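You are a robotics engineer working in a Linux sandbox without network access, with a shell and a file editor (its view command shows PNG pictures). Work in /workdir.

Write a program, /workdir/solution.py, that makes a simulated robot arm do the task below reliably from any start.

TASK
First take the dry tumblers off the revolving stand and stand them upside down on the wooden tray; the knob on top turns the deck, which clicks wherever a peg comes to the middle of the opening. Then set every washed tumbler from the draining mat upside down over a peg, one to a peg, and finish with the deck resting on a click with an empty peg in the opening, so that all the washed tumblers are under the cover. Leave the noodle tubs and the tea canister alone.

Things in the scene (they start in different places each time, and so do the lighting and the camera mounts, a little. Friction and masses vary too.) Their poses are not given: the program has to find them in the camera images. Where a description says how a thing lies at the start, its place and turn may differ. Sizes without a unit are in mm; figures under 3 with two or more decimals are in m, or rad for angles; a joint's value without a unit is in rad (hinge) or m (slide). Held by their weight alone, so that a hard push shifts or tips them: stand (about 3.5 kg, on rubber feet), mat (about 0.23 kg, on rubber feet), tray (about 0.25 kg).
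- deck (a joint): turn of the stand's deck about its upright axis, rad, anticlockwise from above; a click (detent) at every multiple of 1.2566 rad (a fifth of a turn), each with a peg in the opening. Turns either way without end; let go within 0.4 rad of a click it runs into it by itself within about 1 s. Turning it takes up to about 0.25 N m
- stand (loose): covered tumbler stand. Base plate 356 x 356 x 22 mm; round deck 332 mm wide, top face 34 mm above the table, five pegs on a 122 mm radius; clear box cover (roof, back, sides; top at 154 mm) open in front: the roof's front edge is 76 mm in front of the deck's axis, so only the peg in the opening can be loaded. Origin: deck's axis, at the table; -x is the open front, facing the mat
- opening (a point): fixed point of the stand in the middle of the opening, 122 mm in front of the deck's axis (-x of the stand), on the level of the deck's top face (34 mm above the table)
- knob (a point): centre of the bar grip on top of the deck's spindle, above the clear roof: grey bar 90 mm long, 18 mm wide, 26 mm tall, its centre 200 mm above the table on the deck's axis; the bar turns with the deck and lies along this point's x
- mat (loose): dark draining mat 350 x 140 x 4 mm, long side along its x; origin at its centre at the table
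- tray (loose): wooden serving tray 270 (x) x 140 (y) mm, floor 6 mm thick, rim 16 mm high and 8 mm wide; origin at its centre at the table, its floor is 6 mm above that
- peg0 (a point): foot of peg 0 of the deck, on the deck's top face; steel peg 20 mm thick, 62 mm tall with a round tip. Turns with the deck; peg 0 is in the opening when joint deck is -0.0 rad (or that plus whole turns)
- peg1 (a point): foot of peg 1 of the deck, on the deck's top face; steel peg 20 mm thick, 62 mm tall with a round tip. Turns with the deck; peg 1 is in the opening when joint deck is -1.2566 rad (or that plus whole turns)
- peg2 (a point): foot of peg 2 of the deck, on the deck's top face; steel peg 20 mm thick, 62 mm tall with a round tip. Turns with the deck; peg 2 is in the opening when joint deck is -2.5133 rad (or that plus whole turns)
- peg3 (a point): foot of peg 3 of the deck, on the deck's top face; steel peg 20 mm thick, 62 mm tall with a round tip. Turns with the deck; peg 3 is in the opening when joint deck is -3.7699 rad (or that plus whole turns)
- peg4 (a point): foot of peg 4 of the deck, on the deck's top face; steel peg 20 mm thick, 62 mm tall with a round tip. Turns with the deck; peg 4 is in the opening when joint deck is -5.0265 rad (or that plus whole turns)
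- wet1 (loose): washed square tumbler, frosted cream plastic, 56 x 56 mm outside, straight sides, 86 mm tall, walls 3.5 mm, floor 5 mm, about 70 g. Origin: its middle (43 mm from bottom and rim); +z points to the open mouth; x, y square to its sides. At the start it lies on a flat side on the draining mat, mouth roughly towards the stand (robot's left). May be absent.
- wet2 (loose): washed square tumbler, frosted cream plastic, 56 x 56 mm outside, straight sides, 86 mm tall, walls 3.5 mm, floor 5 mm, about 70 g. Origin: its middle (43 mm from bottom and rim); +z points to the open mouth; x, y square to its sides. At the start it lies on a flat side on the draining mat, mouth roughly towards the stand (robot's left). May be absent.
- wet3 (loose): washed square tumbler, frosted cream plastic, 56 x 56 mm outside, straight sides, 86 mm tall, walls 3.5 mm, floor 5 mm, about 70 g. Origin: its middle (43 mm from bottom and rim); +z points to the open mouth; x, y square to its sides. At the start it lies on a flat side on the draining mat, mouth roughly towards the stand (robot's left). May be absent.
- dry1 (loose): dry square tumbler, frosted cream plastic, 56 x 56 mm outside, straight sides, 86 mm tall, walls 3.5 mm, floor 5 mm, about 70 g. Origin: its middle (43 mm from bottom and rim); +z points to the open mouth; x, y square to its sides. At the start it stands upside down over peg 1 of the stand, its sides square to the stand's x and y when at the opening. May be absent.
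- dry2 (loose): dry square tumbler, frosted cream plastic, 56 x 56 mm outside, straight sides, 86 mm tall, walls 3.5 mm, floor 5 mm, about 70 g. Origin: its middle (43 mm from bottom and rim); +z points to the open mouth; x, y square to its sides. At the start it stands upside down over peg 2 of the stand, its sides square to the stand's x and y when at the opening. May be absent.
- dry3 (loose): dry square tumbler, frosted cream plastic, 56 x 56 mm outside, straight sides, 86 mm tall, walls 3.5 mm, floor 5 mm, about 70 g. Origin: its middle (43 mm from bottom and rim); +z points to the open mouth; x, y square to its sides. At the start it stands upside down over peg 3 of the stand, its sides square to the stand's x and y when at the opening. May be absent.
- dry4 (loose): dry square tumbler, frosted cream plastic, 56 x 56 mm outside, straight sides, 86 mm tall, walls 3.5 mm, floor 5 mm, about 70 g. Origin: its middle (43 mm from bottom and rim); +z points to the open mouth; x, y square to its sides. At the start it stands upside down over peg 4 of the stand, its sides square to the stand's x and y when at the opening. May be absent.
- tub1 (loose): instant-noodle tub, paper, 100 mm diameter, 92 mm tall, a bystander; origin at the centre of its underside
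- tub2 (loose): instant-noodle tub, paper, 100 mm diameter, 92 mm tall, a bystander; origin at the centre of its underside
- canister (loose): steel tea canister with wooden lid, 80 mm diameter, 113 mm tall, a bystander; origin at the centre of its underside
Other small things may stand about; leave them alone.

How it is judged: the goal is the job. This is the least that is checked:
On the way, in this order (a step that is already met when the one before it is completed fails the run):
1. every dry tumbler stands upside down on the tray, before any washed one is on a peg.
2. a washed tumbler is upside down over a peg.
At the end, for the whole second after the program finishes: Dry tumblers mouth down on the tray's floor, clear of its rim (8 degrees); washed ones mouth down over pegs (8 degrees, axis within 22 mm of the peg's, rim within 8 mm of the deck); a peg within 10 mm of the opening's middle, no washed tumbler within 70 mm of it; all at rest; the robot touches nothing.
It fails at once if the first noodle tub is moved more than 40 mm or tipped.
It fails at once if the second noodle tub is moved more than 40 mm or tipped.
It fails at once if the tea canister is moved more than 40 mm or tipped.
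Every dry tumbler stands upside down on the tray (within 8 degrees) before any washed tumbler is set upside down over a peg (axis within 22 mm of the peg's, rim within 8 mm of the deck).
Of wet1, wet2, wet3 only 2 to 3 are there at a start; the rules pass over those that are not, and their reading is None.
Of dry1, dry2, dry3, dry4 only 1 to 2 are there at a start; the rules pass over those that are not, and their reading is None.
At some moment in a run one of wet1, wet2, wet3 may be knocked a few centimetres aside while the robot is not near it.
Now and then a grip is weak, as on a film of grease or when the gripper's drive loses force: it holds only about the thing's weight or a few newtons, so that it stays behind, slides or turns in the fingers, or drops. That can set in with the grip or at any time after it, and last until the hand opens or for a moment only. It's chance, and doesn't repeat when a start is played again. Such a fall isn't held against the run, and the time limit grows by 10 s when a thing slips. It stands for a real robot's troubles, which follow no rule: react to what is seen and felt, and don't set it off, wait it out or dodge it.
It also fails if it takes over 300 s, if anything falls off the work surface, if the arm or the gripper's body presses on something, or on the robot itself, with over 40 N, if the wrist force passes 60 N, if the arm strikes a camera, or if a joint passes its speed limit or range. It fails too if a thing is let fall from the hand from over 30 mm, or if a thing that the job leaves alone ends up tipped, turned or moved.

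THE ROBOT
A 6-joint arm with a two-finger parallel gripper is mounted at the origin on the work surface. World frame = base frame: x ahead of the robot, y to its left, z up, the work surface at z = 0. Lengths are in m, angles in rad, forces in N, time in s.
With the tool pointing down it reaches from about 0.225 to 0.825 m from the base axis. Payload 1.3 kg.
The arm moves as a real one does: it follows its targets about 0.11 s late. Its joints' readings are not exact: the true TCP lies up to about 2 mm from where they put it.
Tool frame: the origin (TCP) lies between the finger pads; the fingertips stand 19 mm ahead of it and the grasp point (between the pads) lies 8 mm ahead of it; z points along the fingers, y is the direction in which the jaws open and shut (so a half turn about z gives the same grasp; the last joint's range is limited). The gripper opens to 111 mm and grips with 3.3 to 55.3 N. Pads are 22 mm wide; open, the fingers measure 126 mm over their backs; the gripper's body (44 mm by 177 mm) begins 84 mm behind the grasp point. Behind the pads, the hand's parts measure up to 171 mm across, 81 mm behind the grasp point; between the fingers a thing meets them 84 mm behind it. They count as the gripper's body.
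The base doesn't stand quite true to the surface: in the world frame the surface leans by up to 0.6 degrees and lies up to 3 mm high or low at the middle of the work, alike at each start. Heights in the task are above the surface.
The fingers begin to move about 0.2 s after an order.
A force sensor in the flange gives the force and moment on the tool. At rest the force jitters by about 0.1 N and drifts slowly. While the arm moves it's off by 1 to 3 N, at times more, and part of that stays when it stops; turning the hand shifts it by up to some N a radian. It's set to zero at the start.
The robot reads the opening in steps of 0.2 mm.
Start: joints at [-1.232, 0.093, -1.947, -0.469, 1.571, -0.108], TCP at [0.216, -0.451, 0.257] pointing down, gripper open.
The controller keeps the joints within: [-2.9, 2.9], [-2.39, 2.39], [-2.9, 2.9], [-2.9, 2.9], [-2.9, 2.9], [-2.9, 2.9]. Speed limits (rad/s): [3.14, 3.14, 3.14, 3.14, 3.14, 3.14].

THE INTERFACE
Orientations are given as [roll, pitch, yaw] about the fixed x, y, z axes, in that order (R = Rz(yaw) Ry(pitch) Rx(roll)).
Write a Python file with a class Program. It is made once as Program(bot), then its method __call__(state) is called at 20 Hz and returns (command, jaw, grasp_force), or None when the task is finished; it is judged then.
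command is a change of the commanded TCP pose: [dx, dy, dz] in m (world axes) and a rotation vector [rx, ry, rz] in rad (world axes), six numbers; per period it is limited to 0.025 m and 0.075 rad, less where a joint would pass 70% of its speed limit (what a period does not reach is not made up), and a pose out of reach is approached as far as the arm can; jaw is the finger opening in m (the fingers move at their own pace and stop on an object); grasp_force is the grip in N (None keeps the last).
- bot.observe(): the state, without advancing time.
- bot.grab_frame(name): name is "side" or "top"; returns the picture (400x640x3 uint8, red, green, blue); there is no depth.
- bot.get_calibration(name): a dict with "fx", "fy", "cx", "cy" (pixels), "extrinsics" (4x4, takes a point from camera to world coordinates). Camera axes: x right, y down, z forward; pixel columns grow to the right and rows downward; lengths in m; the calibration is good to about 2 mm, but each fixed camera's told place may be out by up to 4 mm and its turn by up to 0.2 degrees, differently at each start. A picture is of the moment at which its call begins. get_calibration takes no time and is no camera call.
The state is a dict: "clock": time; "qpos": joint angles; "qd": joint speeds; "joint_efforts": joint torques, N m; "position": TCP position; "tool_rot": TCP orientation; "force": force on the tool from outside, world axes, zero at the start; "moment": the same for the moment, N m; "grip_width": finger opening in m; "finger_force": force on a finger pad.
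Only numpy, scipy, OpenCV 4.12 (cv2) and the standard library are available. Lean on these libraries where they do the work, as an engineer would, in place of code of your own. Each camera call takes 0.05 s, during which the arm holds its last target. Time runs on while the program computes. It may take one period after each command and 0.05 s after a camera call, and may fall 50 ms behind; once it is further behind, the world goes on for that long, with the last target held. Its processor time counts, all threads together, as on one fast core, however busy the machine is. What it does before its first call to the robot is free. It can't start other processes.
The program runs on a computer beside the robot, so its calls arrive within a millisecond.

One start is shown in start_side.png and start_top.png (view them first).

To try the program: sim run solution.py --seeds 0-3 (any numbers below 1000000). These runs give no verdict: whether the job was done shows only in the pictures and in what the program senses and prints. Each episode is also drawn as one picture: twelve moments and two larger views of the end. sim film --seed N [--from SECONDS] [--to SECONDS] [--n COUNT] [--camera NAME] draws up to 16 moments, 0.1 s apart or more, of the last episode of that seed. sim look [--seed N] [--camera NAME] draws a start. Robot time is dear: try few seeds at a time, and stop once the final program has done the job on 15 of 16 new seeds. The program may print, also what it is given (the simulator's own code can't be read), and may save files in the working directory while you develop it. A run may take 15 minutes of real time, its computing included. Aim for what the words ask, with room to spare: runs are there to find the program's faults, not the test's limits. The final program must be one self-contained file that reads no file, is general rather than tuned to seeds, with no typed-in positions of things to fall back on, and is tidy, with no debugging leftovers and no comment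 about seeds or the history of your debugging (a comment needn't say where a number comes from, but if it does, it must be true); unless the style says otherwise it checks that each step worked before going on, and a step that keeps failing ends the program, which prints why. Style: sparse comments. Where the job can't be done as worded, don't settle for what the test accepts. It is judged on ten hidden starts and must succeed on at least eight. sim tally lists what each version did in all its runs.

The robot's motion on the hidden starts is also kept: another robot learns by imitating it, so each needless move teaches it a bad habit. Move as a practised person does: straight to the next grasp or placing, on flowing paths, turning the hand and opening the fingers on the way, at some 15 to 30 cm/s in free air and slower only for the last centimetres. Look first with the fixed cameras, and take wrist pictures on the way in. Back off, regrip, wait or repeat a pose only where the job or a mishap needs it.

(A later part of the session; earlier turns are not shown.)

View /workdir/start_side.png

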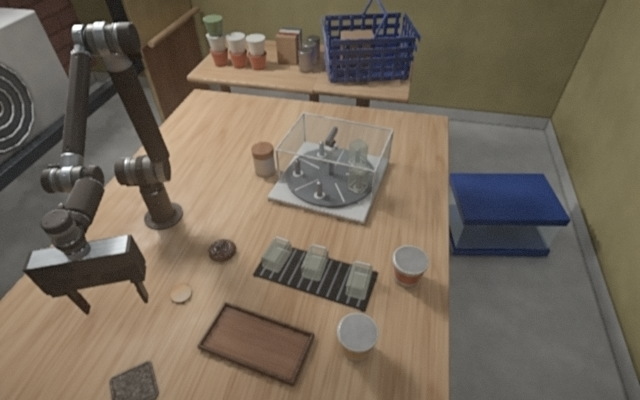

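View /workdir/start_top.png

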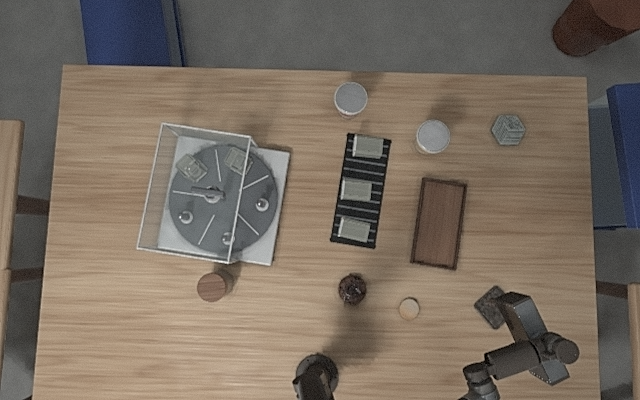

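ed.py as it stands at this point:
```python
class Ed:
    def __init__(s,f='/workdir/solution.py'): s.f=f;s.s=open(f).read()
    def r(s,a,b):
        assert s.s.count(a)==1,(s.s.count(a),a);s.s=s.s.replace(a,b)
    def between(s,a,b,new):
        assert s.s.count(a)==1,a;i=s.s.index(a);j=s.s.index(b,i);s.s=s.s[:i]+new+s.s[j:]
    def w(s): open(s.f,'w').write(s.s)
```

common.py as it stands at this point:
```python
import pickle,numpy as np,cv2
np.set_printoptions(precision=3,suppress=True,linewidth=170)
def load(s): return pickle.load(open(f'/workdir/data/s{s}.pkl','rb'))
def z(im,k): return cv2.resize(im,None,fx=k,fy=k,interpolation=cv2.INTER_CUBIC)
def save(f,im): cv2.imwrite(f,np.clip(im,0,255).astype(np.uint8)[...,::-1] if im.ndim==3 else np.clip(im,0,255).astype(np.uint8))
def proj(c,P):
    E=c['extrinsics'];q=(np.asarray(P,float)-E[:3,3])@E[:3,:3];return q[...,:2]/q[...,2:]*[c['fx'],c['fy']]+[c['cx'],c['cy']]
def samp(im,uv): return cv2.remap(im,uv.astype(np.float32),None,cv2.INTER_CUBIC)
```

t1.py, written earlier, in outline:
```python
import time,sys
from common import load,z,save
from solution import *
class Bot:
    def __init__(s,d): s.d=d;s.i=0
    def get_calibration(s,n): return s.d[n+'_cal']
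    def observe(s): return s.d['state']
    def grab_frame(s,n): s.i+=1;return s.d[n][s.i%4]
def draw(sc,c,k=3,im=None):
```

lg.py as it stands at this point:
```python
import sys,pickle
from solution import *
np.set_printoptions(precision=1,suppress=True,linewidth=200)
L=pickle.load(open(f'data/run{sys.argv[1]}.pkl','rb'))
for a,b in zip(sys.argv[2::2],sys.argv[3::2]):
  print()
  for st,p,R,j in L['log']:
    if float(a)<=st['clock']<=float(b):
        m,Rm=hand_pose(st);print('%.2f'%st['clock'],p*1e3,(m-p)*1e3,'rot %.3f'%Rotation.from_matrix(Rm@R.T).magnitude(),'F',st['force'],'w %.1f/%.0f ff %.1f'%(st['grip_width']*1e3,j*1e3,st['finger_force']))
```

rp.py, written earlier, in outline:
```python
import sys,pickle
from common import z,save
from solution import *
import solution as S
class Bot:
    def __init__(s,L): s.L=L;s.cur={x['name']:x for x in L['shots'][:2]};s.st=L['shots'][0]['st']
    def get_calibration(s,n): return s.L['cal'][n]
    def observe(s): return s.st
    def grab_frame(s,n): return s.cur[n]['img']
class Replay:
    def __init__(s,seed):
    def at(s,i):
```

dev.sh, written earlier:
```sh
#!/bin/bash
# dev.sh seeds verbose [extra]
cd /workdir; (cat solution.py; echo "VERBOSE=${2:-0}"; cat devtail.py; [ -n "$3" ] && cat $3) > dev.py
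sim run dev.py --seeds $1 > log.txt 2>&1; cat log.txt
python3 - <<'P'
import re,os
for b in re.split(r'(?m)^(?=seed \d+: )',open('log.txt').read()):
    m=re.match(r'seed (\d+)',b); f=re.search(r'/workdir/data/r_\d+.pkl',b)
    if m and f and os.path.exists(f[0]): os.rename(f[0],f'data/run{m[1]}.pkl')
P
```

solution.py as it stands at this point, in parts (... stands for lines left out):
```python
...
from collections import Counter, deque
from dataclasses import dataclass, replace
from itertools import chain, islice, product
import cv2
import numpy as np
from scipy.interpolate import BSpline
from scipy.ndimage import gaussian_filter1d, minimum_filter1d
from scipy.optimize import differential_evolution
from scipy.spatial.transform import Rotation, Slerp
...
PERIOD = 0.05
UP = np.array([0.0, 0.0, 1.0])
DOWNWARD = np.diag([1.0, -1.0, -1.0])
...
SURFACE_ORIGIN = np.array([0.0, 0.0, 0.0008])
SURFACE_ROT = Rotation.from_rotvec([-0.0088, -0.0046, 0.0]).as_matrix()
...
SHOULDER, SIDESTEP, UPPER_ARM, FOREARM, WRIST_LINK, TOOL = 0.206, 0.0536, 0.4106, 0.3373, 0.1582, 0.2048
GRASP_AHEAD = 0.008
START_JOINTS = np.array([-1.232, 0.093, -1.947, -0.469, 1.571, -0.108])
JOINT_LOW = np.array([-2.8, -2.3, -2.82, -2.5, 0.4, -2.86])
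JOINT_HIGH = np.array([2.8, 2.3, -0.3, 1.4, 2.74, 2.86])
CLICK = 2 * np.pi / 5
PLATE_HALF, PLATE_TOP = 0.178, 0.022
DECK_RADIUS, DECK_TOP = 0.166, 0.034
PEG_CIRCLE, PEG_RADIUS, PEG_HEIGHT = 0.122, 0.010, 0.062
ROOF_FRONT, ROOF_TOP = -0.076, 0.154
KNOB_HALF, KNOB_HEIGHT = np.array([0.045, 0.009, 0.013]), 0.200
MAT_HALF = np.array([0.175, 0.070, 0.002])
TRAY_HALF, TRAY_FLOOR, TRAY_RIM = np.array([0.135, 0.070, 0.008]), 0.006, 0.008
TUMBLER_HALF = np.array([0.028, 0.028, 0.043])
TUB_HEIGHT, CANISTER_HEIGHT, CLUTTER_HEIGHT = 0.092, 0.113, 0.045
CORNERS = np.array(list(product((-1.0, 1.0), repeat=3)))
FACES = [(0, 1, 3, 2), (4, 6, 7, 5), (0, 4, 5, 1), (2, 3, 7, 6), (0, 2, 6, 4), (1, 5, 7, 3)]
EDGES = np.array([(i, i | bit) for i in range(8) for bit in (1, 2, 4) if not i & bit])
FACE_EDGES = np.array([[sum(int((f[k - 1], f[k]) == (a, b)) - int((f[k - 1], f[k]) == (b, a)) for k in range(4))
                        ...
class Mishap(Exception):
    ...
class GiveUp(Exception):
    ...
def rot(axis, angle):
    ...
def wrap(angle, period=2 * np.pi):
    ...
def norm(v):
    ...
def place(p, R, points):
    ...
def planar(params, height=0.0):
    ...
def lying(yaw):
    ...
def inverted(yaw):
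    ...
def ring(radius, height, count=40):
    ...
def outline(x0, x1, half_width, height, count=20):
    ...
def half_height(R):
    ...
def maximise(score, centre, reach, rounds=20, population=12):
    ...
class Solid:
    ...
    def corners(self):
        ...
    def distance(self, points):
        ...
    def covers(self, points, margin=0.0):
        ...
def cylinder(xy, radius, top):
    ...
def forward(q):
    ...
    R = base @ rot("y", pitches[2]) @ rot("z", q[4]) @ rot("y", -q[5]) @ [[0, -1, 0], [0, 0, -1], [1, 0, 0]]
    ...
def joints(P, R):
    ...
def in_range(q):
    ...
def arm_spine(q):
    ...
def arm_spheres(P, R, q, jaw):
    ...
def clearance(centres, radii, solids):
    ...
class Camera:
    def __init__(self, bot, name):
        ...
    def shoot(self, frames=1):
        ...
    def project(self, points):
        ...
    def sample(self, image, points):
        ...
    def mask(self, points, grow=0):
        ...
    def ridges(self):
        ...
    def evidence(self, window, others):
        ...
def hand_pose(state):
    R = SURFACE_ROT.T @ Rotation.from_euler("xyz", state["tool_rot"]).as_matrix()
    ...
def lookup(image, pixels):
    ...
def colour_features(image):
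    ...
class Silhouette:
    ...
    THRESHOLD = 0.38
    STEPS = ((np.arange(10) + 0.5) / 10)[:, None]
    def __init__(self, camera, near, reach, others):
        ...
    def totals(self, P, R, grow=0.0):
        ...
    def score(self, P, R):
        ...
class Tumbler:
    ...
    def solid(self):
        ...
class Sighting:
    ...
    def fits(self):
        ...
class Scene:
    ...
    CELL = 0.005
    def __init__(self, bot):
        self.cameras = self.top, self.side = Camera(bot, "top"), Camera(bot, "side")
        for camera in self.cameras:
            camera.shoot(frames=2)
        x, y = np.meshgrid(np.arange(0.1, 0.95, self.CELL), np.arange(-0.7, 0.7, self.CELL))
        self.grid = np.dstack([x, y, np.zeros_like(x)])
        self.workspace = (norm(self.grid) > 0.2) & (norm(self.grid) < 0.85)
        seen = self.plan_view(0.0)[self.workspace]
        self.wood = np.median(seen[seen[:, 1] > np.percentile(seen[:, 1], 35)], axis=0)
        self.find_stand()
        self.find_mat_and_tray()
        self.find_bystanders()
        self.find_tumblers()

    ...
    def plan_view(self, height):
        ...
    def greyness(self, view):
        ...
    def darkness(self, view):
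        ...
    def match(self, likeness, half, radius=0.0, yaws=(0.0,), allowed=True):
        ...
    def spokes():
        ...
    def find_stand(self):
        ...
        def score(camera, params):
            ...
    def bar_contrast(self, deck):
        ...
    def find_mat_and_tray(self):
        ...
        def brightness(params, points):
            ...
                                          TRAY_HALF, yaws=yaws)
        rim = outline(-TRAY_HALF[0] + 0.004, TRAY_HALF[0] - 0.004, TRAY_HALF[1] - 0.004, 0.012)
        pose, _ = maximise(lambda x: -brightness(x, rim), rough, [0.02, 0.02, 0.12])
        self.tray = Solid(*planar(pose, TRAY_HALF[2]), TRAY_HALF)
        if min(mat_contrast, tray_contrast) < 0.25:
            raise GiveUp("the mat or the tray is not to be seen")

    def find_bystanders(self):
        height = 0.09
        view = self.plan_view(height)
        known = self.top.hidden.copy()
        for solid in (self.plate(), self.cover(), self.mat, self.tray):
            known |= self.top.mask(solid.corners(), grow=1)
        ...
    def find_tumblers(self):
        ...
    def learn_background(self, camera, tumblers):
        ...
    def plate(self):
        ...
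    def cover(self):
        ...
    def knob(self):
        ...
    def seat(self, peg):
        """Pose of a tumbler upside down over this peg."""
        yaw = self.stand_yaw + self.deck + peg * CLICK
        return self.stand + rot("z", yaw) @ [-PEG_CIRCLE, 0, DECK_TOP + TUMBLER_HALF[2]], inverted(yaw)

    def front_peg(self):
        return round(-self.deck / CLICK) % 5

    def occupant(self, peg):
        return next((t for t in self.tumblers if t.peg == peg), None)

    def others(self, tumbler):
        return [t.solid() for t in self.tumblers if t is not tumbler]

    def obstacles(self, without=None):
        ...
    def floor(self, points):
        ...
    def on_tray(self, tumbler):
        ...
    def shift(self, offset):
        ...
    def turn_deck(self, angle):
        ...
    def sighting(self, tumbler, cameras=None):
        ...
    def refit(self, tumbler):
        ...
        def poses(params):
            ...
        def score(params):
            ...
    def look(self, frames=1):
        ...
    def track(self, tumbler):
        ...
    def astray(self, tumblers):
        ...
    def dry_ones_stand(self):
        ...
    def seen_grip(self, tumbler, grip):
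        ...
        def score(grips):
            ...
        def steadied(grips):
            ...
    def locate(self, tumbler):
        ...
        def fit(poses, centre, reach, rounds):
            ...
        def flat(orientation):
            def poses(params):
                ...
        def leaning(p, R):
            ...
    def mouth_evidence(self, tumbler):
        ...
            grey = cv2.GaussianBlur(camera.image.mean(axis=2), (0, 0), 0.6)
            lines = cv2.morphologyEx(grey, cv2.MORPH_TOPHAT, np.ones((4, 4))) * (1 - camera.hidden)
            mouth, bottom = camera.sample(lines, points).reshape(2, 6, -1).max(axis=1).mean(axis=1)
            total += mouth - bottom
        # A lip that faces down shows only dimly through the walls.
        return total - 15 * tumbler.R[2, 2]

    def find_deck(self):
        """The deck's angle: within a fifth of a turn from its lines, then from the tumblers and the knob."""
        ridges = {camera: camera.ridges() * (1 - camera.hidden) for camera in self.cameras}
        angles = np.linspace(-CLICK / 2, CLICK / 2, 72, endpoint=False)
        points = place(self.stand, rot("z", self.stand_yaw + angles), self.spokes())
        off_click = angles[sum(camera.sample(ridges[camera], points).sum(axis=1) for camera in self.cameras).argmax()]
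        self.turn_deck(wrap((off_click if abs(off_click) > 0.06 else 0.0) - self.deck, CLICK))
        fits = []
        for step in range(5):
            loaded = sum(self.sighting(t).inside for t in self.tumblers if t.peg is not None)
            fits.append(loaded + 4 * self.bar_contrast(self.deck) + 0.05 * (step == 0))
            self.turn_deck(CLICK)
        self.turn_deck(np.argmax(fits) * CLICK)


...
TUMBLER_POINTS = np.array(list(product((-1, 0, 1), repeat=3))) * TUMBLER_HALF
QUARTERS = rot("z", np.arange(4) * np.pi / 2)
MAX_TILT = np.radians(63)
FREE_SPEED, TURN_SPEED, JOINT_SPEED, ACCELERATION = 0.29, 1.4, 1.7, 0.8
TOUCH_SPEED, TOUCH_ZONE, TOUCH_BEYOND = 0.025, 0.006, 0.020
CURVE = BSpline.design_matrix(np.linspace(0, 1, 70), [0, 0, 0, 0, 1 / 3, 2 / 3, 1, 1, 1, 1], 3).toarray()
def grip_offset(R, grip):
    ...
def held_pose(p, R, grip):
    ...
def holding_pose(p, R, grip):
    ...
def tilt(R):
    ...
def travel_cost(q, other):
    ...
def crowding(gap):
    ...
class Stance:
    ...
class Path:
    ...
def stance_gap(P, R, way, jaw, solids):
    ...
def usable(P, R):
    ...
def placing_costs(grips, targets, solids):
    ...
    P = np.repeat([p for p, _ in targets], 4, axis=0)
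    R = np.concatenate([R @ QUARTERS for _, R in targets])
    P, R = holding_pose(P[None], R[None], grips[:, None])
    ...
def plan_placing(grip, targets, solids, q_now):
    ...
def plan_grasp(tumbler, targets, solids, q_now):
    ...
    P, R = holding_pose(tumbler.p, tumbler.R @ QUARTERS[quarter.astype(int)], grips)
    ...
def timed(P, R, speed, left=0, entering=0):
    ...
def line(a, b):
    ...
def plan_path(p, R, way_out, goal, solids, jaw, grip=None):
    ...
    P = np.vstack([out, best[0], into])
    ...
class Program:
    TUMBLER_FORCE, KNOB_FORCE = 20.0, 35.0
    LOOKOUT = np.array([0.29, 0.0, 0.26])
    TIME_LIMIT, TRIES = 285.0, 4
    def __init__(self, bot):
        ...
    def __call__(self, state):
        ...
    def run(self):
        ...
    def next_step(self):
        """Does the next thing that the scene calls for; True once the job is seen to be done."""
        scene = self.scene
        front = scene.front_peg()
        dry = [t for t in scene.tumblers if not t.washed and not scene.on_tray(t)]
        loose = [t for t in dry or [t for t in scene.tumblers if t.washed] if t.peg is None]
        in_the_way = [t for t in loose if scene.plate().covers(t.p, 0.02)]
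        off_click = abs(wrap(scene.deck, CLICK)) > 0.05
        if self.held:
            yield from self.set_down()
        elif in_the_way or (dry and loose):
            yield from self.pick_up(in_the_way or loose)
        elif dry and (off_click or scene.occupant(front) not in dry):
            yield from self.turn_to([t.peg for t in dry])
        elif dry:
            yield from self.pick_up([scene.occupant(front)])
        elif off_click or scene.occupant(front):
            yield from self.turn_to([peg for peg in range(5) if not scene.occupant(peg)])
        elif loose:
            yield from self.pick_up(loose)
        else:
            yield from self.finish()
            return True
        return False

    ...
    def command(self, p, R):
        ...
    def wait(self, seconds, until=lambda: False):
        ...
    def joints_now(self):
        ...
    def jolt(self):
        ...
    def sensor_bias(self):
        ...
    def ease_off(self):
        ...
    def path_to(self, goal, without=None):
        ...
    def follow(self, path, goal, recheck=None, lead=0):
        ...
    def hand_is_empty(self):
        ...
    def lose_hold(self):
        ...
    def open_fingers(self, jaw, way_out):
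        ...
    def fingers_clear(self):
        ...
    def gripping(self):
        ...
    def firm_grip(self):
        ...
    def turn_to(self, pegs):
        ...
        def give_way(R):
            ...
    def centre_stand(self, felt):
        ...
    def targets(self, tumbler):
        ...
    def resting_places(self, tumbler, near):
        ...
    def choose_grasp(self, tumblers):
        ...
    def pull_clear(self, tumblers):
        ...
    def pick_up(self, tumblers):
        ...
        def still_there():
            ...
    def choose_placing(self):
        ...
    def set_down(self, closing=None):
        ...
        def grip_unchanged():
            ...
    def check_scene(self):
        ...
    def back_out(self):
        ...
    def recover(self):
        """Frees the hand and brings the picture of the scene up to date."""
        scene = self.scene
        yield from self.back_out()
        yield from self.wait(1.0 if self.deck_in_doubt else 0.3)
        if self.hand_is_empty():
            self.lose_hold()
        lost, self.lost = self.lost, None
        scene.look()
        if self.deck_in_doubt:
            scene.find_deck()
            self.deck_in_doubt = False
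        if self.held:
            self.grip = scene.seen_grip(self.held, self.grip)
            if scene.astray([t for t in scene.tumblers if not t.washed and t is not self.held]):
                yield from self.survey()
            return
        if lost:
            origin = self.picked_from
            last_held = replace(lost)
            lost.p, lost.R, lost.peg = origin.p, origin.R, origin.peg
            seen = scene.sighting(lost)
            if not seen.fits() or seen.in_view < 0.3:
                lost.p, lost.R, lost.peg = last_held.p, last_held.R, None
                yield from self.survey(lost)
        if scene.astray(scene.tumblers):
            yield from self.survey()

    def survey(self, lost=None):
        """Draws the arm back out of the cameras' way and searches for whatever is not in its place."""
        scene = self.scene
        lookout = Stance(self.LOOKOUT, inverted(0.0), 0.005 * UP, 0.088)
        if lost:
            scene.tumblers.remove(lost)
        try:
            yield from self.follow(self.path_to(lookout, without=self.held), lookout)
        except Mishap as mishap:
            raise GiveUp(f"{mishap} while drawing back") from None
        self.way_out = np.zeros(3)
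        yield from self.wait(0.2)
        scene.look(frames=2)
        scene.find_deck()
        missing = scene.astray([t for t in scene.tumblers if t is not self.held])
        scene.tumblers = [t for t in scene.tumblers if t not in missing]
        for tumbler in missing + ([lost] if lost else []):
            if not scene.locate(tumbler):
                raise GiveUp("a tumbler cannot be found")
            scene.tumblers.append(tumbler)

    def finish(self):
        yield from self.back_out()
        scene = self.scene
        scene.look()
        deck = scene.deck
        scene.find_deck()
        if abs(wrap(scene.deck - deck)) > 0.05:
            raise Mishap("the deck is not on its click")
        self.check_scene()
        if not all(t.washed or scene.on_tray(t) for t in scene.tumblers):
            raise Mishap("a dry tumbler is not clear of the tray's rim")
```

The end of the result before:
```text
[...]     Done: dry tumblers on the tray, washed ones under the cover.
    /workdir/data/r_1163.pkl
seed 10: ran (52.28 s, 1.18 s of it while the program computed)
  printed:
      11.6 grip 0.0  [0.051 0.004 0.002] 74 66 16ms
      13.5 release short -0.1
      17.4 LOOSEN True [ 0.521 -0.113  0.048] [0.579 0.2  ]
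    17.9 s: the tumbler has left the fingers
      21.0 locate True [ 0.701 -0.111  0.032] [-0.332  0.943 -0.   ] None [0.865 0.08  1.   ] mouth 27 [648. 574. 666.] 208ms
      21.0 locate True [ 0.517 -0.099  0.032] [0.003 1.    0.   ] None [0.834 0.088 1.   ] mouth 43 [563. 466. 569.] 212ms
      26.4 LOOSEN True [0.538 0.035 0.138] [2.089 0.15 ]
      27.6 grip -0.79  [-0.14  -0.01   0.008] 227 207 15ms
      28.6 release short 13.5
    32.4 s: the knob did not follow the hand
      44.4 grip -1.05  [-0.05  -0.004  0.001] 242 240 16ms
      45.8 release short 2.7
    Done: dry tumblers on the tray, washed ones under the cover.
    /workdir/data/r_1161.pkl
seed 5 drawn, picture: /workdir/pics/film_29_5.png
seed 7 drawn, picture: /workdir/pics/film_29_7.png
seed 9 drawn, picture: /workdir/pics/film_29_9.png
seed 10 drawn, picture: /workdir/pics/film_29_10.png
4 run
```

```bash
cd /workdir; sim film --seed 7 --from 71.2 --to 73 --n 12 --camera top; sim film --seed 5 --from 9.9 --to 21 --n 16; cp pics/film_29_5.png a.png; python3 -c "
import cv2,numpy as np
cv2.imwrite('z1.png',np.vstack([cv2.imread(f'pics/film_29_{s}.png')[675:] for s in (5,7,9,10)]))"; ls -t pics | head -2
```

View /workdir/z1.png

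View /workdir/pics/part_3_7.png

View /workdir/pics/part_4_5.png

```text
picture: /workdir/pics/part_3_7.png
picture: /workdir/pics/part_4_5.png
part_4_5.png
part_3_7.png
```

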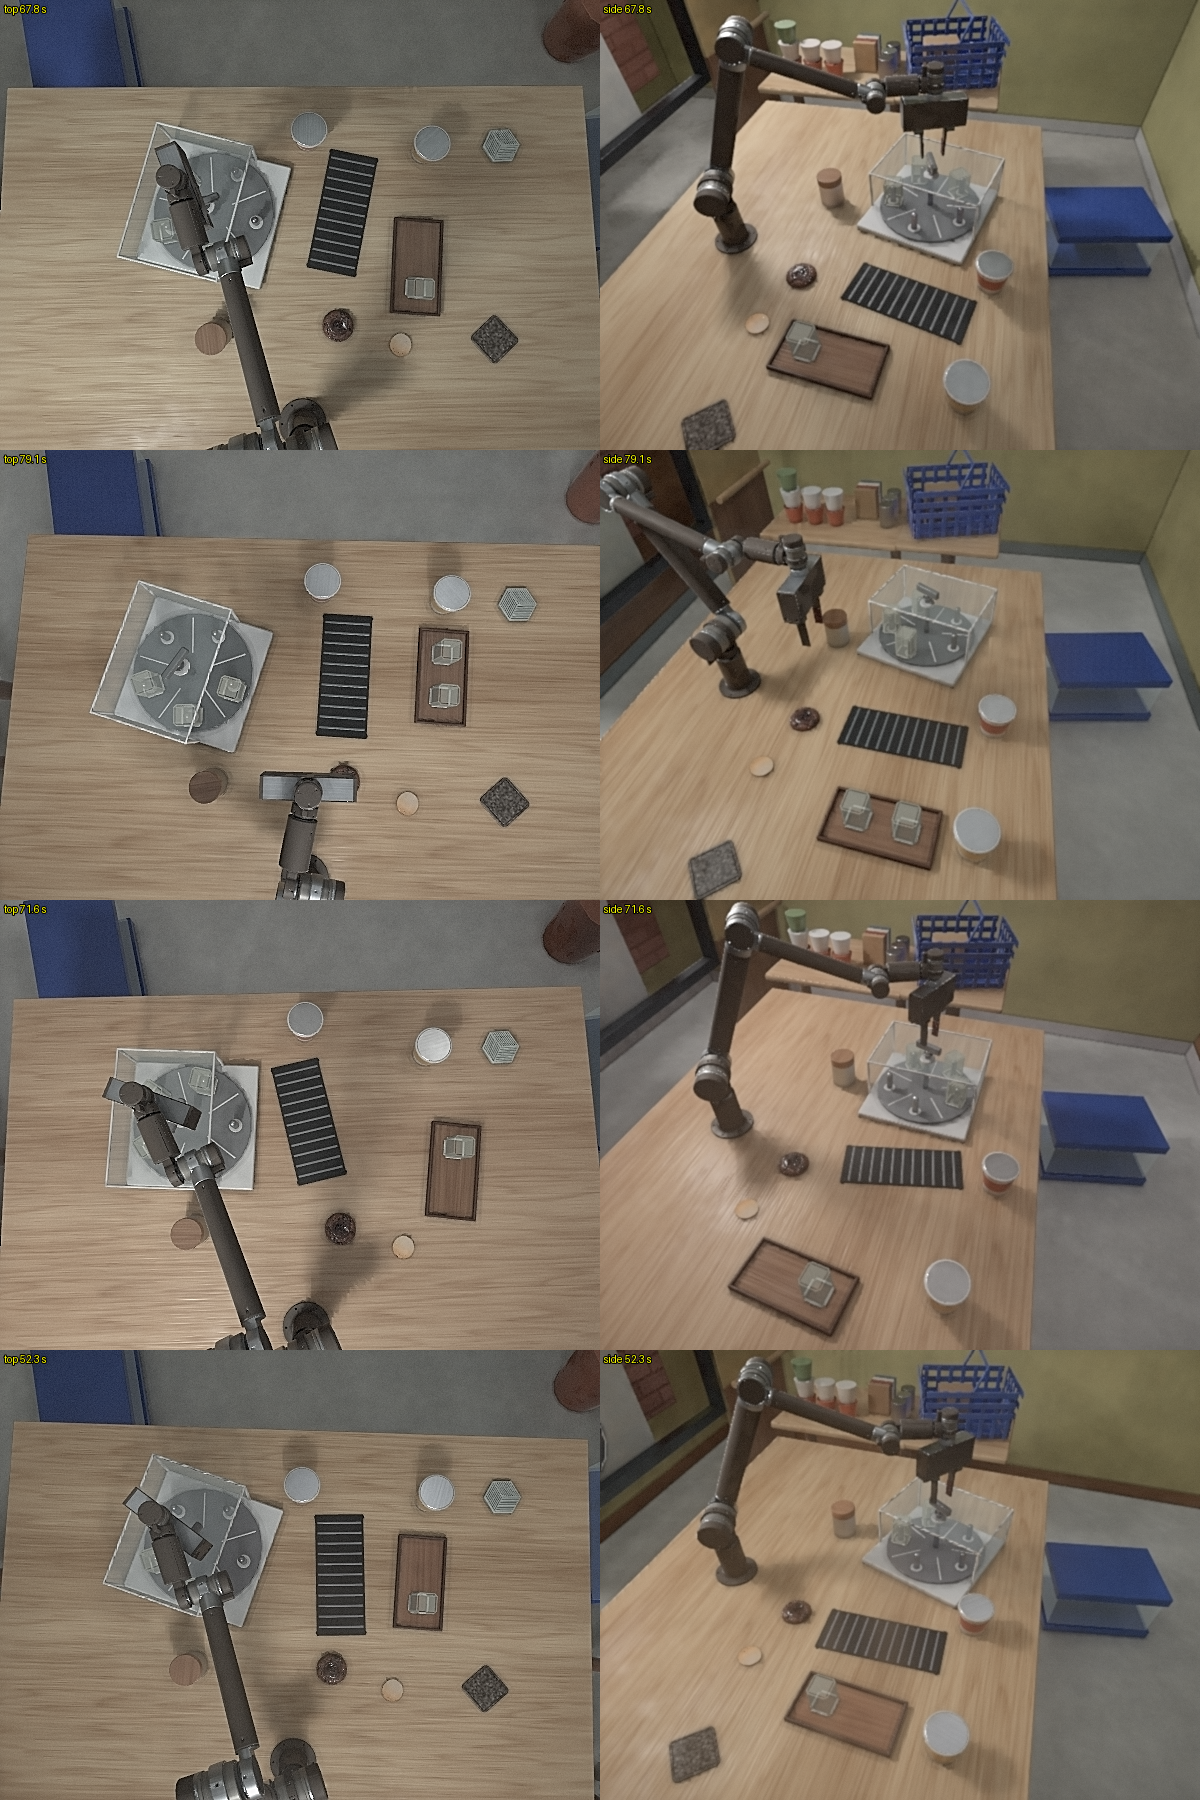

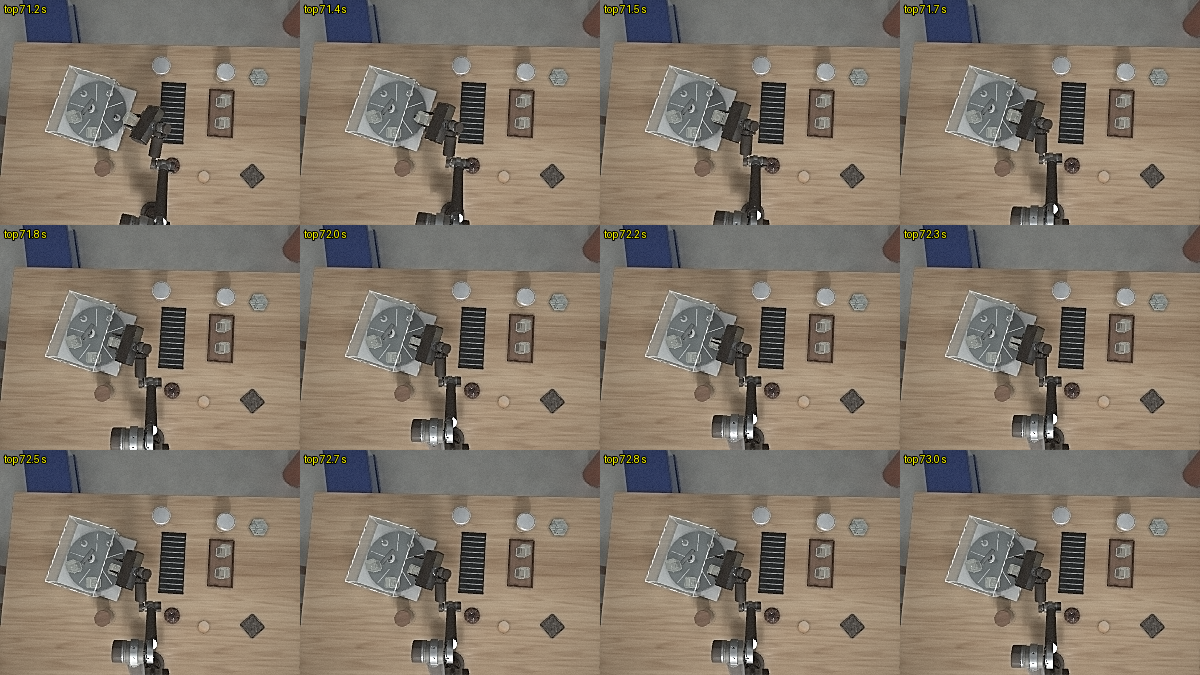

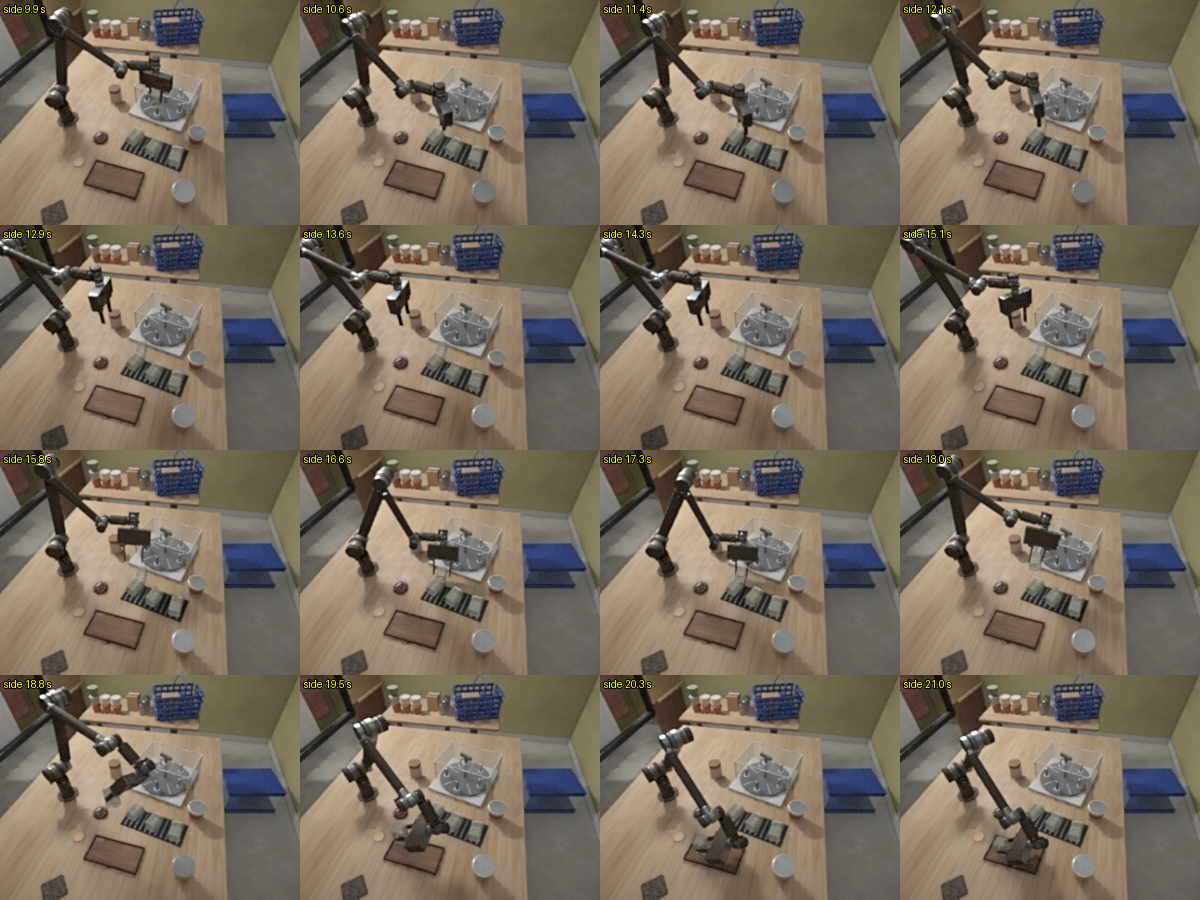

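```bash
cd /workdir; python3 - <<'E'
from ed import Ed
e=Ed()
e.r('''    def find_deck(self):
        """The deck's angle: within a fifth of a turn from its lines, then from the tumblers and the knob."""
''','''    def read_deck(self):
        """Corrects the deck's angle from its lines, which repeat at every click."""
''')
e.r('''- self.deck, CLICK))
        fits = []
''','''- self.deck, CLICK))

    def find_deck(self):
        """The deck's angle after a failed turn; the tumblers and the knob tell the clicks apart."""
        self.read_deck()
        fits = []
''')
e.r("        scene.look(frames=2)\n        scene.find_deck()","        scene.look(frames=2)\n        scene.read_deck()")
e.r("        deck = scene.deck\n        scene.find_deck()\n        if abs(wrap(scene.deck - deck)) > 0.05:","        scene.read_deck()\n        if not scene.on_click():")
e.r("        off_click = abs(wrap(scene.deck, CLICK)) > 0.05\n","        off_click = not scene.on_click()\n")
e.r("    def occupant(self, peg):","    def on_click(self):\n        return abs(wrap(self.deck, CLICK)) < 0.05\n\n    def occupant(self, peg):")
e.between("        if lost:\n            origin","        if scene.astray(scene.tumblers):\n            yield from self.survey()",'''        if lost:
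            front, last_held = scene.front_peg(), replace(lost)
            for guess in (self.picked_from, Tumbler(lost.washed, *scene.seat(front), front)):
                lost.p, lost.R, lost.peg = guess.p, guess.R, guess.peg
                seen = scene.sighting(lost)
                if seen.fits() and seen.in_view > 0.3:
                    break
            else:
                lost.p, lost.R, lost.peg = last_held.p, last_held.R, None
                yield from self.survey(lost)
''')
e.w()
E
cat > mock2.py <<'E'
import sys,time,io,contextlib
from common import load
import solution as S
from solution import *
from t1 import Bot
np.set_printoptions(precision=3,suppress=True,linewidth=200)
import copy
scenes={s:Scene(Bot(load(s))) for s in range(12)}
Scene.track=lambda s,t:True
Scene.seen_grip=lambda s,t,g:g
Scene.find_deck=Scene.read_deck=Scene.look=lambda s,**k:None
Camera.shoot=lambda s,*a,**k:None
def play(k):
    g=np.random.default_rng(k);seed=k%12;sc=copy.copy(scenes[seed])
    for a in ('tumblers','bystanders'): setattr(sc,a,[replace(t) for t in getattr(sc,a)])
    sc.mat,sc.tray=replace(sc.mat),replace(sc.tray);sc.cameras=()
    dry=[t for t in sc.tumblers if not t.washed];wet=[t for t in sc.tumblers if t.washed]
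    kind=g.choice(['lie','lie','lie','up','down','adj']);washed=g.random()<.6 or kind=='adj'
    t=wet[0] if washed else dry[0]
    for d,x in zip(dry,(-.06,.06)):
        if d is not t: d.peg=None;d.p=sc.tray.p*[1,1,0]+sc.tray.R@[x,0,.049];d.R=sc.tray.R@DOWNWARD
    t.peg=None
    for _ in range(1000):
        yaw=g.uniform(-np.pi,np.pi)
        if kind=='adj':
            o=wet[1];R=o.R;p=o.p+R[:,1]*g.choice([-1,1])*g.uniform(.058,.075)+R[:,2]*g.uniform(-.03,.03)
        else:
            R={'lie':lying(yaw),'up':rot('z',yaw),'down':inverted(yaw)}[kind];p=np.array([g.uniform(.36,.70),g.uniform(-.12 if washed else -.42,.22),0]);p[2]=sc.floor(p)+half_height(R)
        pts=place(p,R,TUMBLER_POINTS)
        sol=[s for s in sc.obstacles(t) if s is not sc.tray and s is not sc.mat]
        if np.ptp(sc.floor(pts))<.005 and min(s.distance(pts+.002*UP).min() for s in sol)>0 and t.__class__(0,p,R).solid().distance(sc.seat(0)[0]-.02*UP)>.011: break
    t.p,t.R=p,R
    b=Bot(load(seed));st=dict(load(seed)['state']);S_=S.Scene;S.Scene=type('X',(),{'__new__':lambda c,b:sc});P=Program(b);P.stand_felt=True
    P.p,P.R=P.LOOKOUT,inverted(0.);n=0;buf=io.StringIO();tmax=0;picks=0;was=False
    with contextlib.redirect_stdout(buf):
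      while True:
        t0=time.process_time();r=P(st);tmax=max(tmax,time.process_time()-t0)
        if r is None:break
        n+=1;Rr=SURFACE_ROT@P.R;pp=SURFACE_ROT@(P.p-.008*P.R[:,2])+SURFACE_ORIGIN
        w=r[1] if r[1]>0 else (.056 if P.held else .018 if r[2]>30 else .086)
        picks+=bool(P.held) and not was;was=bool(P.held)
        st=dict(st,position=pp,tool_rot=Rotation.from_matrix(Rr).as_euler('xyz'),grip_width=w,finger_force=30*(r[1]==0),clock=n/20)
    S.Scene=S_
    out=buf.getvalue().strip().replace('\n',' / ')
    return out.endswith('cover.'),f'{k} {kind} washed={washed} {p} yaw {np.degrees(np.arctan2(R[1,2],R[0,2])):.0f} floor {sc.floor(p)} t={n/20} extra={picks-len(wet)-(not washed)} cpu {tmax:.1f} {out[:150]}'
if __name__=='__main__':
    bad=0
    for k in range(int(sys.argv[1]),int(sys.argv[2])):
        ok,s=play(k);bad+=not ok
        if not ok or 'too close' in s or float(s.split('cpu ')[1].split()[0])>2: print(s,flush=True)
    print('bad',bad)
E
for i in 0 1 2 3; do OMP_NUM_THREADS=1 timeout 900 python3 mock2.py $((i*40)) $((i*40+40)) > m$i.txt 2>&1 & done; wait; cat m?.txt
```

```text
0 adj washed=True [ 0.743 -0.06   0.032] yaw 92 floor 0.0 t=40.95 extra=0 cpu 1.4 13.8 s: a tumbler was too close to something for the fingers / 29.2 s: a tumbler was too close to something for the fingers / Done: dry tumblers on th
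2 adj washed=True [ 0.633 -0.04   0.032] yaw 86 floor 0.004 t=26.4 extra=0 cpu 1.3 2.9 s: a tumbler was too close to something for the fingers / Done: dry tumblers on the tray, washed ones under the cover.
7 adj washed=True [ 0.5   -0.107  0.032] yaw 97 floor 0.004 t=39.65 extra=0 cpu 1.3 14.6 s: a tumbler was too close to something for the fingers / Done: dry tumblers on the tray, washed ones under the cover.
13 adj washed=True [ 0.628 -0.141  0.032] yaw 87 floor 0.004 t=26.85 extra=0 cpu 1.3 2.9 s: a tumbler was too close to something for the fingers / Done: dry tumblers on the tray, washed ones under the cover.
15 adj washed=True [0.639 0.006 0.032] yaw 89 floor 0.004 t=36.85 extra=0 cpu 1.3 13.6 s: a tumbler was too close to something for the fingers / Done: dry tumblers on the tray, washed ones under the cover.
18 adj washed=True [ 0.744 -0.077  0.032] yaw 81 floor 0.0 t=27.1 extra=0 cpu 1.2 3.0 s: a tumbler was too close to something for the fingers / Done: dry tumblers on the tray, washed ones under the cover.
20 adj washed=True [ 0.485 -0.054  0.032] yaw 89 floor 0.004 t=25.85 extra=0 cpu 1.2 2.5 s: a tumbler was too close to something for the fingers / Done: dry tumblers on the tray, washed ones under the cover.
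26 adj washed=True [ 0.645 -0.028  0.032] yaw 86 floor 0.004 t=26.5 extra=0 cpu 1.3 2.9 s: a tumbler was too close to something for the fingers / Done: dry tumblers on the tray, washed ones under the cover.
29 adj washed=True [ 0.509 -0.115  0.032] yaw 70 floor 0.004 t=37.65 extra=0 cpu 1.4 14.2 s: a tumbler was too close to something for the fingers / Done: dry tumblers on the tray, washed ones under the cover.
32 adj washed=True [ 0.482 -0.037  0.032] yaw 89 floor 0.004 t=26.05 extra=0 cpu 1.2 2.5 s: a tumbler was too close to something for the fingers / Done: dry tumblers on the tray, washed ones under the cover.
33 adj washed=True [0.74  0.048 0.032] yaw 112 floor 0.0 t=41.1 extra=1 cpu 1.3 13.4 s: a tumbler was too close to something for the fingers / Done: dry tumblers on the tray, washed ones under the cover.
34 lie washed=False [ 0.581 -0.11   0.032] yaw -93 floor 0.004 t=0.0 extra=-3 cpu 0.9 Stopped: a tumbler lies where the fingers cannot get at it.
39 adj washed=True [0.635 0.007 0.032] yaw 89 floor 0.004 t=36.8 extra=0 cpu 1.4 13.5 s: a tumbler was too close to something for the fingers / Done: dry tumblers on the tray, washed ones under the cover.
bad 1
52 adj washed=True [ 0.633 -0.131  0.032] yaw 78 floor 0.004 t=26.75 extra=0 cpu 1.3 2.9 s: a tumbler was too close to something for the fingers / Done: dry tumblers on the tray, washed ones under the cover.
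55 adj washed=True [ 0.498 -0.095  0.032] yaw 97 floor 0.004 t=39.65 extra=0 cpu 1.3 14.6 s: a tumbler was too close to something for the fingers / Done: dry tumblers on the tray, washed ones under the cover.
66 adj washed=True [ 0.613 -0.087  0.032] yaw 81 floor 0.004 t=26.85 extra=0 cpu 1.3 2.8 s: a tumbler was too close to something for the fingers / Done: dry tumblers on the tray, washed ones under the cover.
71 adj washed=True [ 0.637 -0.069  0.032] yaw 93 floor 0.004 t=26.5 extra=0 cpu 1.2 2.9 s: a tumbler was too close to something for the fingers / Done: dry tumblers on the tray, washed ones under the cover.
72 adj washed=True [ 0.735 -0.061  0.032] yaw 92 floor 0.004 t=41.15 extra=0 cpu 1.4 13.8 s: a tumbler was too close to something for the fingers / 29.2 s: a tumbler was too close to something for the fingers / Done: dry tumblers on th
bad 0
80 adj washed=True [ 0.351 -0.041  0.032] yaw 89 floor 0.0 t=26.0 extra=0 cpu 1.2 2.4 s: a tumbler was too close to something for the fingers / Done: dry tumblers on the tray, washed ones under the cover.
86 adj washed=True [ 0.509 -0.045  0.032] yaw 86 floor 0.004 t=26.1 extra=0 cpu 1.2 2.5 s: a tumbler was too close to something for the fingers / Done: dry tumblers on the tray, washed ones under the cover.
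89 adj washed=True [ 0.404 -0.051  0.032] yaw 70 floor 0.0 t=37.45 extra=0 cpu 1.4 14.2 s: a tumbler was too close to something for the fingers / Done: dry tumblers on the tray, washed ones under the cover.
93 adj washed=True [0.62  0.004 0.032] yaw 112 floor 0.004 t=40.9 extra=1 cpu 1.2 13.4 s: a tumbler was too close to something for the fingers / Done: dry tumblers on the tray, washed ones under the cover.
bad 0
122 adj washed=True [ 0.513 -0.018  0.032] yaw 86 floor 0.004 t=26.1 extra=0 cpu 1.3 2.5 s: a tumbler was too close to something for the fingers / Done: dry tumblers on the tray, washed ones under the cover.
123 lie washed=True [ 0.64  -0.047  0.032] yaw -92 floor 0.004 t=36.0 extra=0 cpu 1.4 13.7 s: a tumbler was too close to something for the fingers / Done: dry tumblers on the tray, washed ones under the cover.
124 adj washed=True [ 0.622 -0.122  0.032] yaw 78 floor 0.004 t=26.7 extra=0 cpu 1.4 2.9 s: a tumbler was too close to something for the fingers / Done: dry tumblers on the tray, washed ones under the cover.
132 adj washed=True [ 0.738 -0.068  0.032] yaw 92 floor 0.0 t=41.15 extra=0 cpu 1.4 13.8 s: a tumbler was too close to something for the fingers / 29.2 s: a tumbler was too close to something for the fingers / Done: dry tumblers on th
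136 adj washed=True [ 0.757 -0.139  0.032] yaw 78 floor 0.0 t=28.05 extra=0 cpu 1.3 3.1 s: a tumbler was too close to something for the fingers / Done: dry tumblers on the tray, washed ones under the cover.
143 adj washed=True [ 0.636 -0.038  0.032] yaw 93 floor 0.004 t=26.45 extra=0 cpu 1.3 2.9 s: a tumbler was too close to something for the fingers / Done: dry tumblers on the tray, washed ones under the cover.
146 adj washed=True [ 0.511 -0.013  0.032] yaw 86 floor 0.004 t=26.05 extra=0 cpu 1.3 2.5 s: a tumbler was too close to something for the fingers / Done: dry tumblers on the tray, washed ones under the cover.
156 adj washed=True [ 0.736 -0.063  0.032] yaw 92 floor 0.0 t=41.15 extra=0 cpu 1.5 13.8 s: a tumbler was too close to something for the fingers / 29.2 s: a tumbler was too close to something for the fingers / Done: dry tumblers on th
159 adj washed=True [0.636 0.031 0.032] yaw 89 floor 0.004 t=36.75 extra=0 cpu 1.3 13.4 s: a tumbler was too close to something for the fingers / Done: dry tumblers on the tray, washed ones under the cover.
bad 0
```

```bash
cd /workdir; python3 - <<'E'
from ed import Ed
e=Ed()
e.r('''        for distance, tumbler, sign in product((0.035, 0.06, 0.09), tumblers, (-1, 1)):''','''        neighbours = [t for t in scene.tumblers if t.peg is None and t not in tumblers
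                      and any(norm(t.p - stuck.p) < 0.09 for stuck in tumblers)]
        for tumbler, distance, sign in product(tumblers + neighbours, (0.04, 0.06, 0.09), (-1, 1)):''')
e.w()
E
cat > stage.py <<'E'
_T=dict(n=0,pulled=False,todo=['up','lean'])
_tg=_P.targets; _cg=_P.choose_grasp; _of=_P.open_fingers
def _targets(s,t):
    sc=s.scene
    if t.washed and not t.tumbled and _T['todo'] and not getattr(t,'staged',0) and t in sc.tumblers:
        if _T['todo'][0]=='up':
            p=sc.mat.p*[1,1,0]+[0.03,-.135,.043]; return [(p,rot('z',.4))]
        R=rot('z',sc.stand_yaw); p=sc.stand+R@[-.192,0.05,.022+.028]; return [(p,lying(sc.stand_yaw))]
    return _tg(s,t)
def _choose(s,ts):
    if ts[0].washed and not _T['pulled']: _T['pulled']=True; return None,None
    return _cg(s,ts)
_sd=_P.set_down
def _set(s,closing=None):
    t=s.held; stg=t.washed and not t.tumbled and _T['todo'] and not getattr(t,'staged',0)
    yield from _sd(s,closing)
    if stg:
        _pr('STAGED',_T['todo'].pop(0)); t.staged=1; s.lost=t; t.R=inverted(0.); raise Mishap('staged')
_P.targets=_targets;_P.choose_grasp=_choose;_P.set_down=_set
E
./dev.sh 2,4 0 stage.py | grep -v "shift "
```

```text
seed 2: ran (70.1 s, 1.35 s of it while the program computed)
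  peaks (forces smoothed over 0.04 s; joint_speed as a share of its limit): {'wrist_N': 15.91, 'joint_speed': 0.55}
  printed:
      11.0 grip 0.0  [ 0.072 -0.     0.003] 35 31 16ms
      12.9 release short -0.2
      16.4 release short 1.0
    16.5 s: a tumbler was too close to something for the fingers
      23.4 grip 2.36  [-0.072  0.002 -0.   ] 295 289 16ms
      24.6 release short -0.8
      24.6 STAGED up
    24.6 s: staged
      28.1 locate True [ 0.593 -0.185  0.043] [0. 0. 1.] None [0.655 0.075 1.   ] mouth 27 [259. 316. 329.] 211ms
      32.9 grip 1.57  [0.061 0.002 0.002] 158 157 16ms
      33.5 release short 11.7
      33.6 STAGED lean
    33.6 s: staged
      36.6 locate True [0.417 0.098 0.028] [0.183 0.983 0.   ] None [0.805 0.094 0.977] mouth 6 [465. 387. 495.] 212ms
      43.1 grip -0.79  [-0.365 -0.01  -0.007] 278 247 16ms
      44.3 release short 8.6
      55.0 grip -2.49  [-0.108  0.    -0.001] 504 501 19ms
      56.1 release short 0.6
      62.5 grip -0.92  [-0.044 -0.001  0.001] 232 230 19ms
      63.9 release short 1.1
    Done: dry tumblers on the tray, washed ones under the cover.
    /workdir/data/r_15767.pkl
seed 4: ran (79.83 s, 1.63 s of it while the program computed)
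  peaks (forces smoothed over 0.04 s; joint_speed as a share of its limit): {'wrist_N': 8.02, 'joint_speed': 0.53}
  printed:
      11.0 grip 0.0  [-0.087 -0.001  0.008] 71 61 16ms
      12.9 release short 0.0
      16.5 release short 1.0
    16.6 s: a tumbler was too close to something for the fingers
      23.3 grip 2.23  [-0.007  0.003 -0.   ] 420 418 16ms
      24.5 release short -3.4
      24.6 STAGED up
    24.6 s: staged
      28.3 locate True [ 0.595 -0.269  0.043] [0. 0. 1.] None [0.711 0.058 1.   ] mouth 31 [360. 405. 415.] 212ms
      33.6 grip 1.57  [0.097 0.001 0.003] 183 181 16ms
      34.2 release short 11.7
      34.3 STAGED lean
    34.3 s: staged
      37.4 locate True [0.478 0.048 0.028] [0.016 1.    0.   ] None [0.801 0.11  0.976] mouth 22 [453. 394. 487.] 212ms
      43.7 grip -0.79 CHANGED [-0.356 -0.012 -0.005] 310 259 16ms
    43.7 s: the tumbler has shifted in the fingers
      44.0 grip -1.14  [ 0.067 -0.003  0.004] 306 302 17ms
      47.0 grip -1.14  [0.003 0.001 0.001] 283 280 16ms
      48.1 release short -1.9
      53.2 grip -0.92  [-0.01  -0.001  0.001] 229 229 20ms
      54.5 release short 3.1
      64.9 grip 2.49  [0.016 0.002 0.004] 558 549 16ms
      65.9 release short 1.3
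      72.3 grip 0.92  [ 0.109 -0.     0.001] 252 239 20ms
      73.6 release short 2.7
    Done: dry tumblers on the tray, washed ones under the cover.
    /workdir/data/r_15768.pkl
seed 2 drawn, picture: /workdir/pics/film_31_2.png
seed 4 drawn, picture: /workdir/pics/film_31_4.png
2 run
```

View /workdir/pics/film_31_2.png

```bash
cd /workdir; python3 lg.py 2 15 16.6 | cut -c1-130 | awk 'NR%3==0'; python3 - <<'E'
from rp import *
for seed,tt in ((2,36.6),(4,37.4)):
    r=Replay(seed);ts=[x['st']['clock'] for x in r.shots];i=int(np.argmin(abs(np.array(ts)-tt)))//2*2;r.at(i)
    t=Tumbler(True,np.array([.45,.08,.05]),inverted(0.));r.sc.locate(t);print(t.p,r.sc.dbg[2][1],r.sc.dbg[2][2][:,2])
E
```

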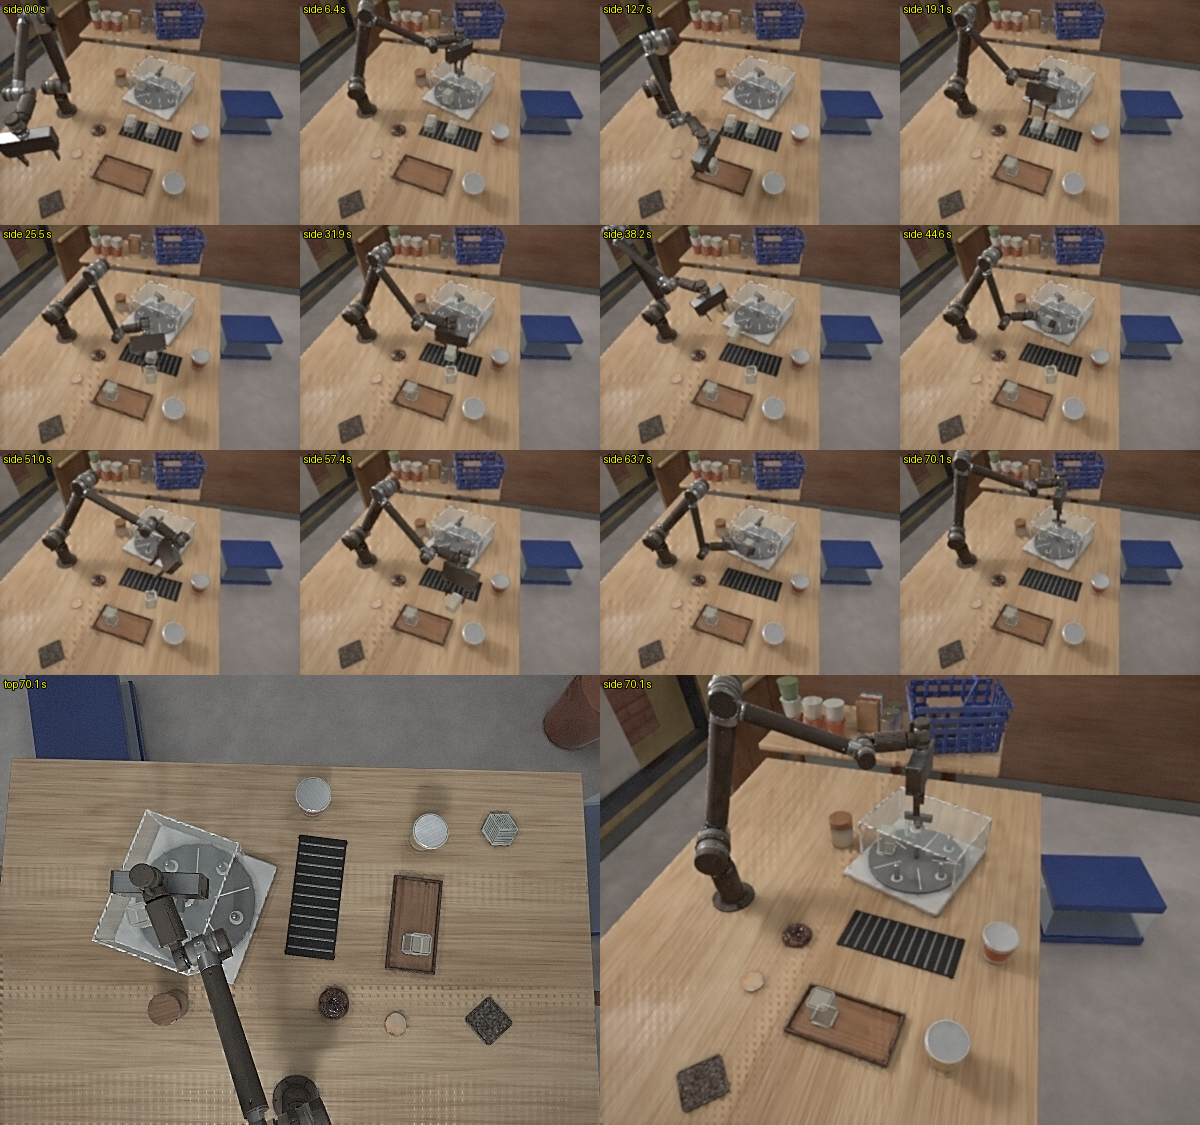

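```text
15.06 [435.6 -29.7  72.9] [ 3.2  4.9 21.8] rot 0.018 F [-0.   3.2  0.6] w 108.1/108 ff 0.0
15.21 [435.6 -29.7  60.8] [ 2.9  3.4 16.6] rot 0.012 F [ 0.4  2.6 -0.3] w 108.1/108 ff 0.0
15.36 [435.6 -29.7  54. ] [ 3.   2.1 11.2] rot 0.011 F [-0.4  2.4  0.8] w 108.1/108 ff 0.0
15.51 [435.6 -29.7  54. ] [1.5 0.2 3.1] rot 0.005 F [-0.7  2.2  0.3] w 108.1/0 ff 0.0
15.66 [435.6 -29.7  54. ] [ 0.8 -1.2  1.3] rot 0.006 F [-0.1  1.8  0.2] w 104.6/0 ff 0.0
15.81 [436.7 -29.8  54.6] [-0.3  0.6 -0. ] rot 0.003 F [-0.1  2.1  0.3] w 85.8/0 ff 20.0
15.96 [446.5 -30.   60. ] [-10.1   0.8  -5.5] rot 0.003 F [-0.8  2.4  3.1] w 85.6/0 ff 20.0
16.11 [460.3 -30.3  61.5] [-16.5   0.7  -4.9] rot 0.009 F [-1.7  1.8 -0.8] w 85.6/0 ff 20.0
16.26 [472.6 -30.5  55.9] [-12.1   0.2   5.3] rot 0.002 F [-0.3  1.7 -0.4] w 85.6/0 ff 20.0
16.41 [475.6 -30.6  54. ] [-3.7  0.5  2.2] rot 0.002 F [ 0.4  1.4 -0.5] w 85.6/108 ff 20.0
16.56 [475.6 -30.6  54. ] [-0.   0.6  0.6] rot 0.011 F [-3.1  2.2  6. ] w 85.6/108 ff 20.0
[0.417 0.099 0.028] [0.419 0.097 0.039] [0.173 0.933 0.315]
[0.478 0.048 0.028] [0.48  0.045 0.042] [-0.03   0.954  0.299]
```

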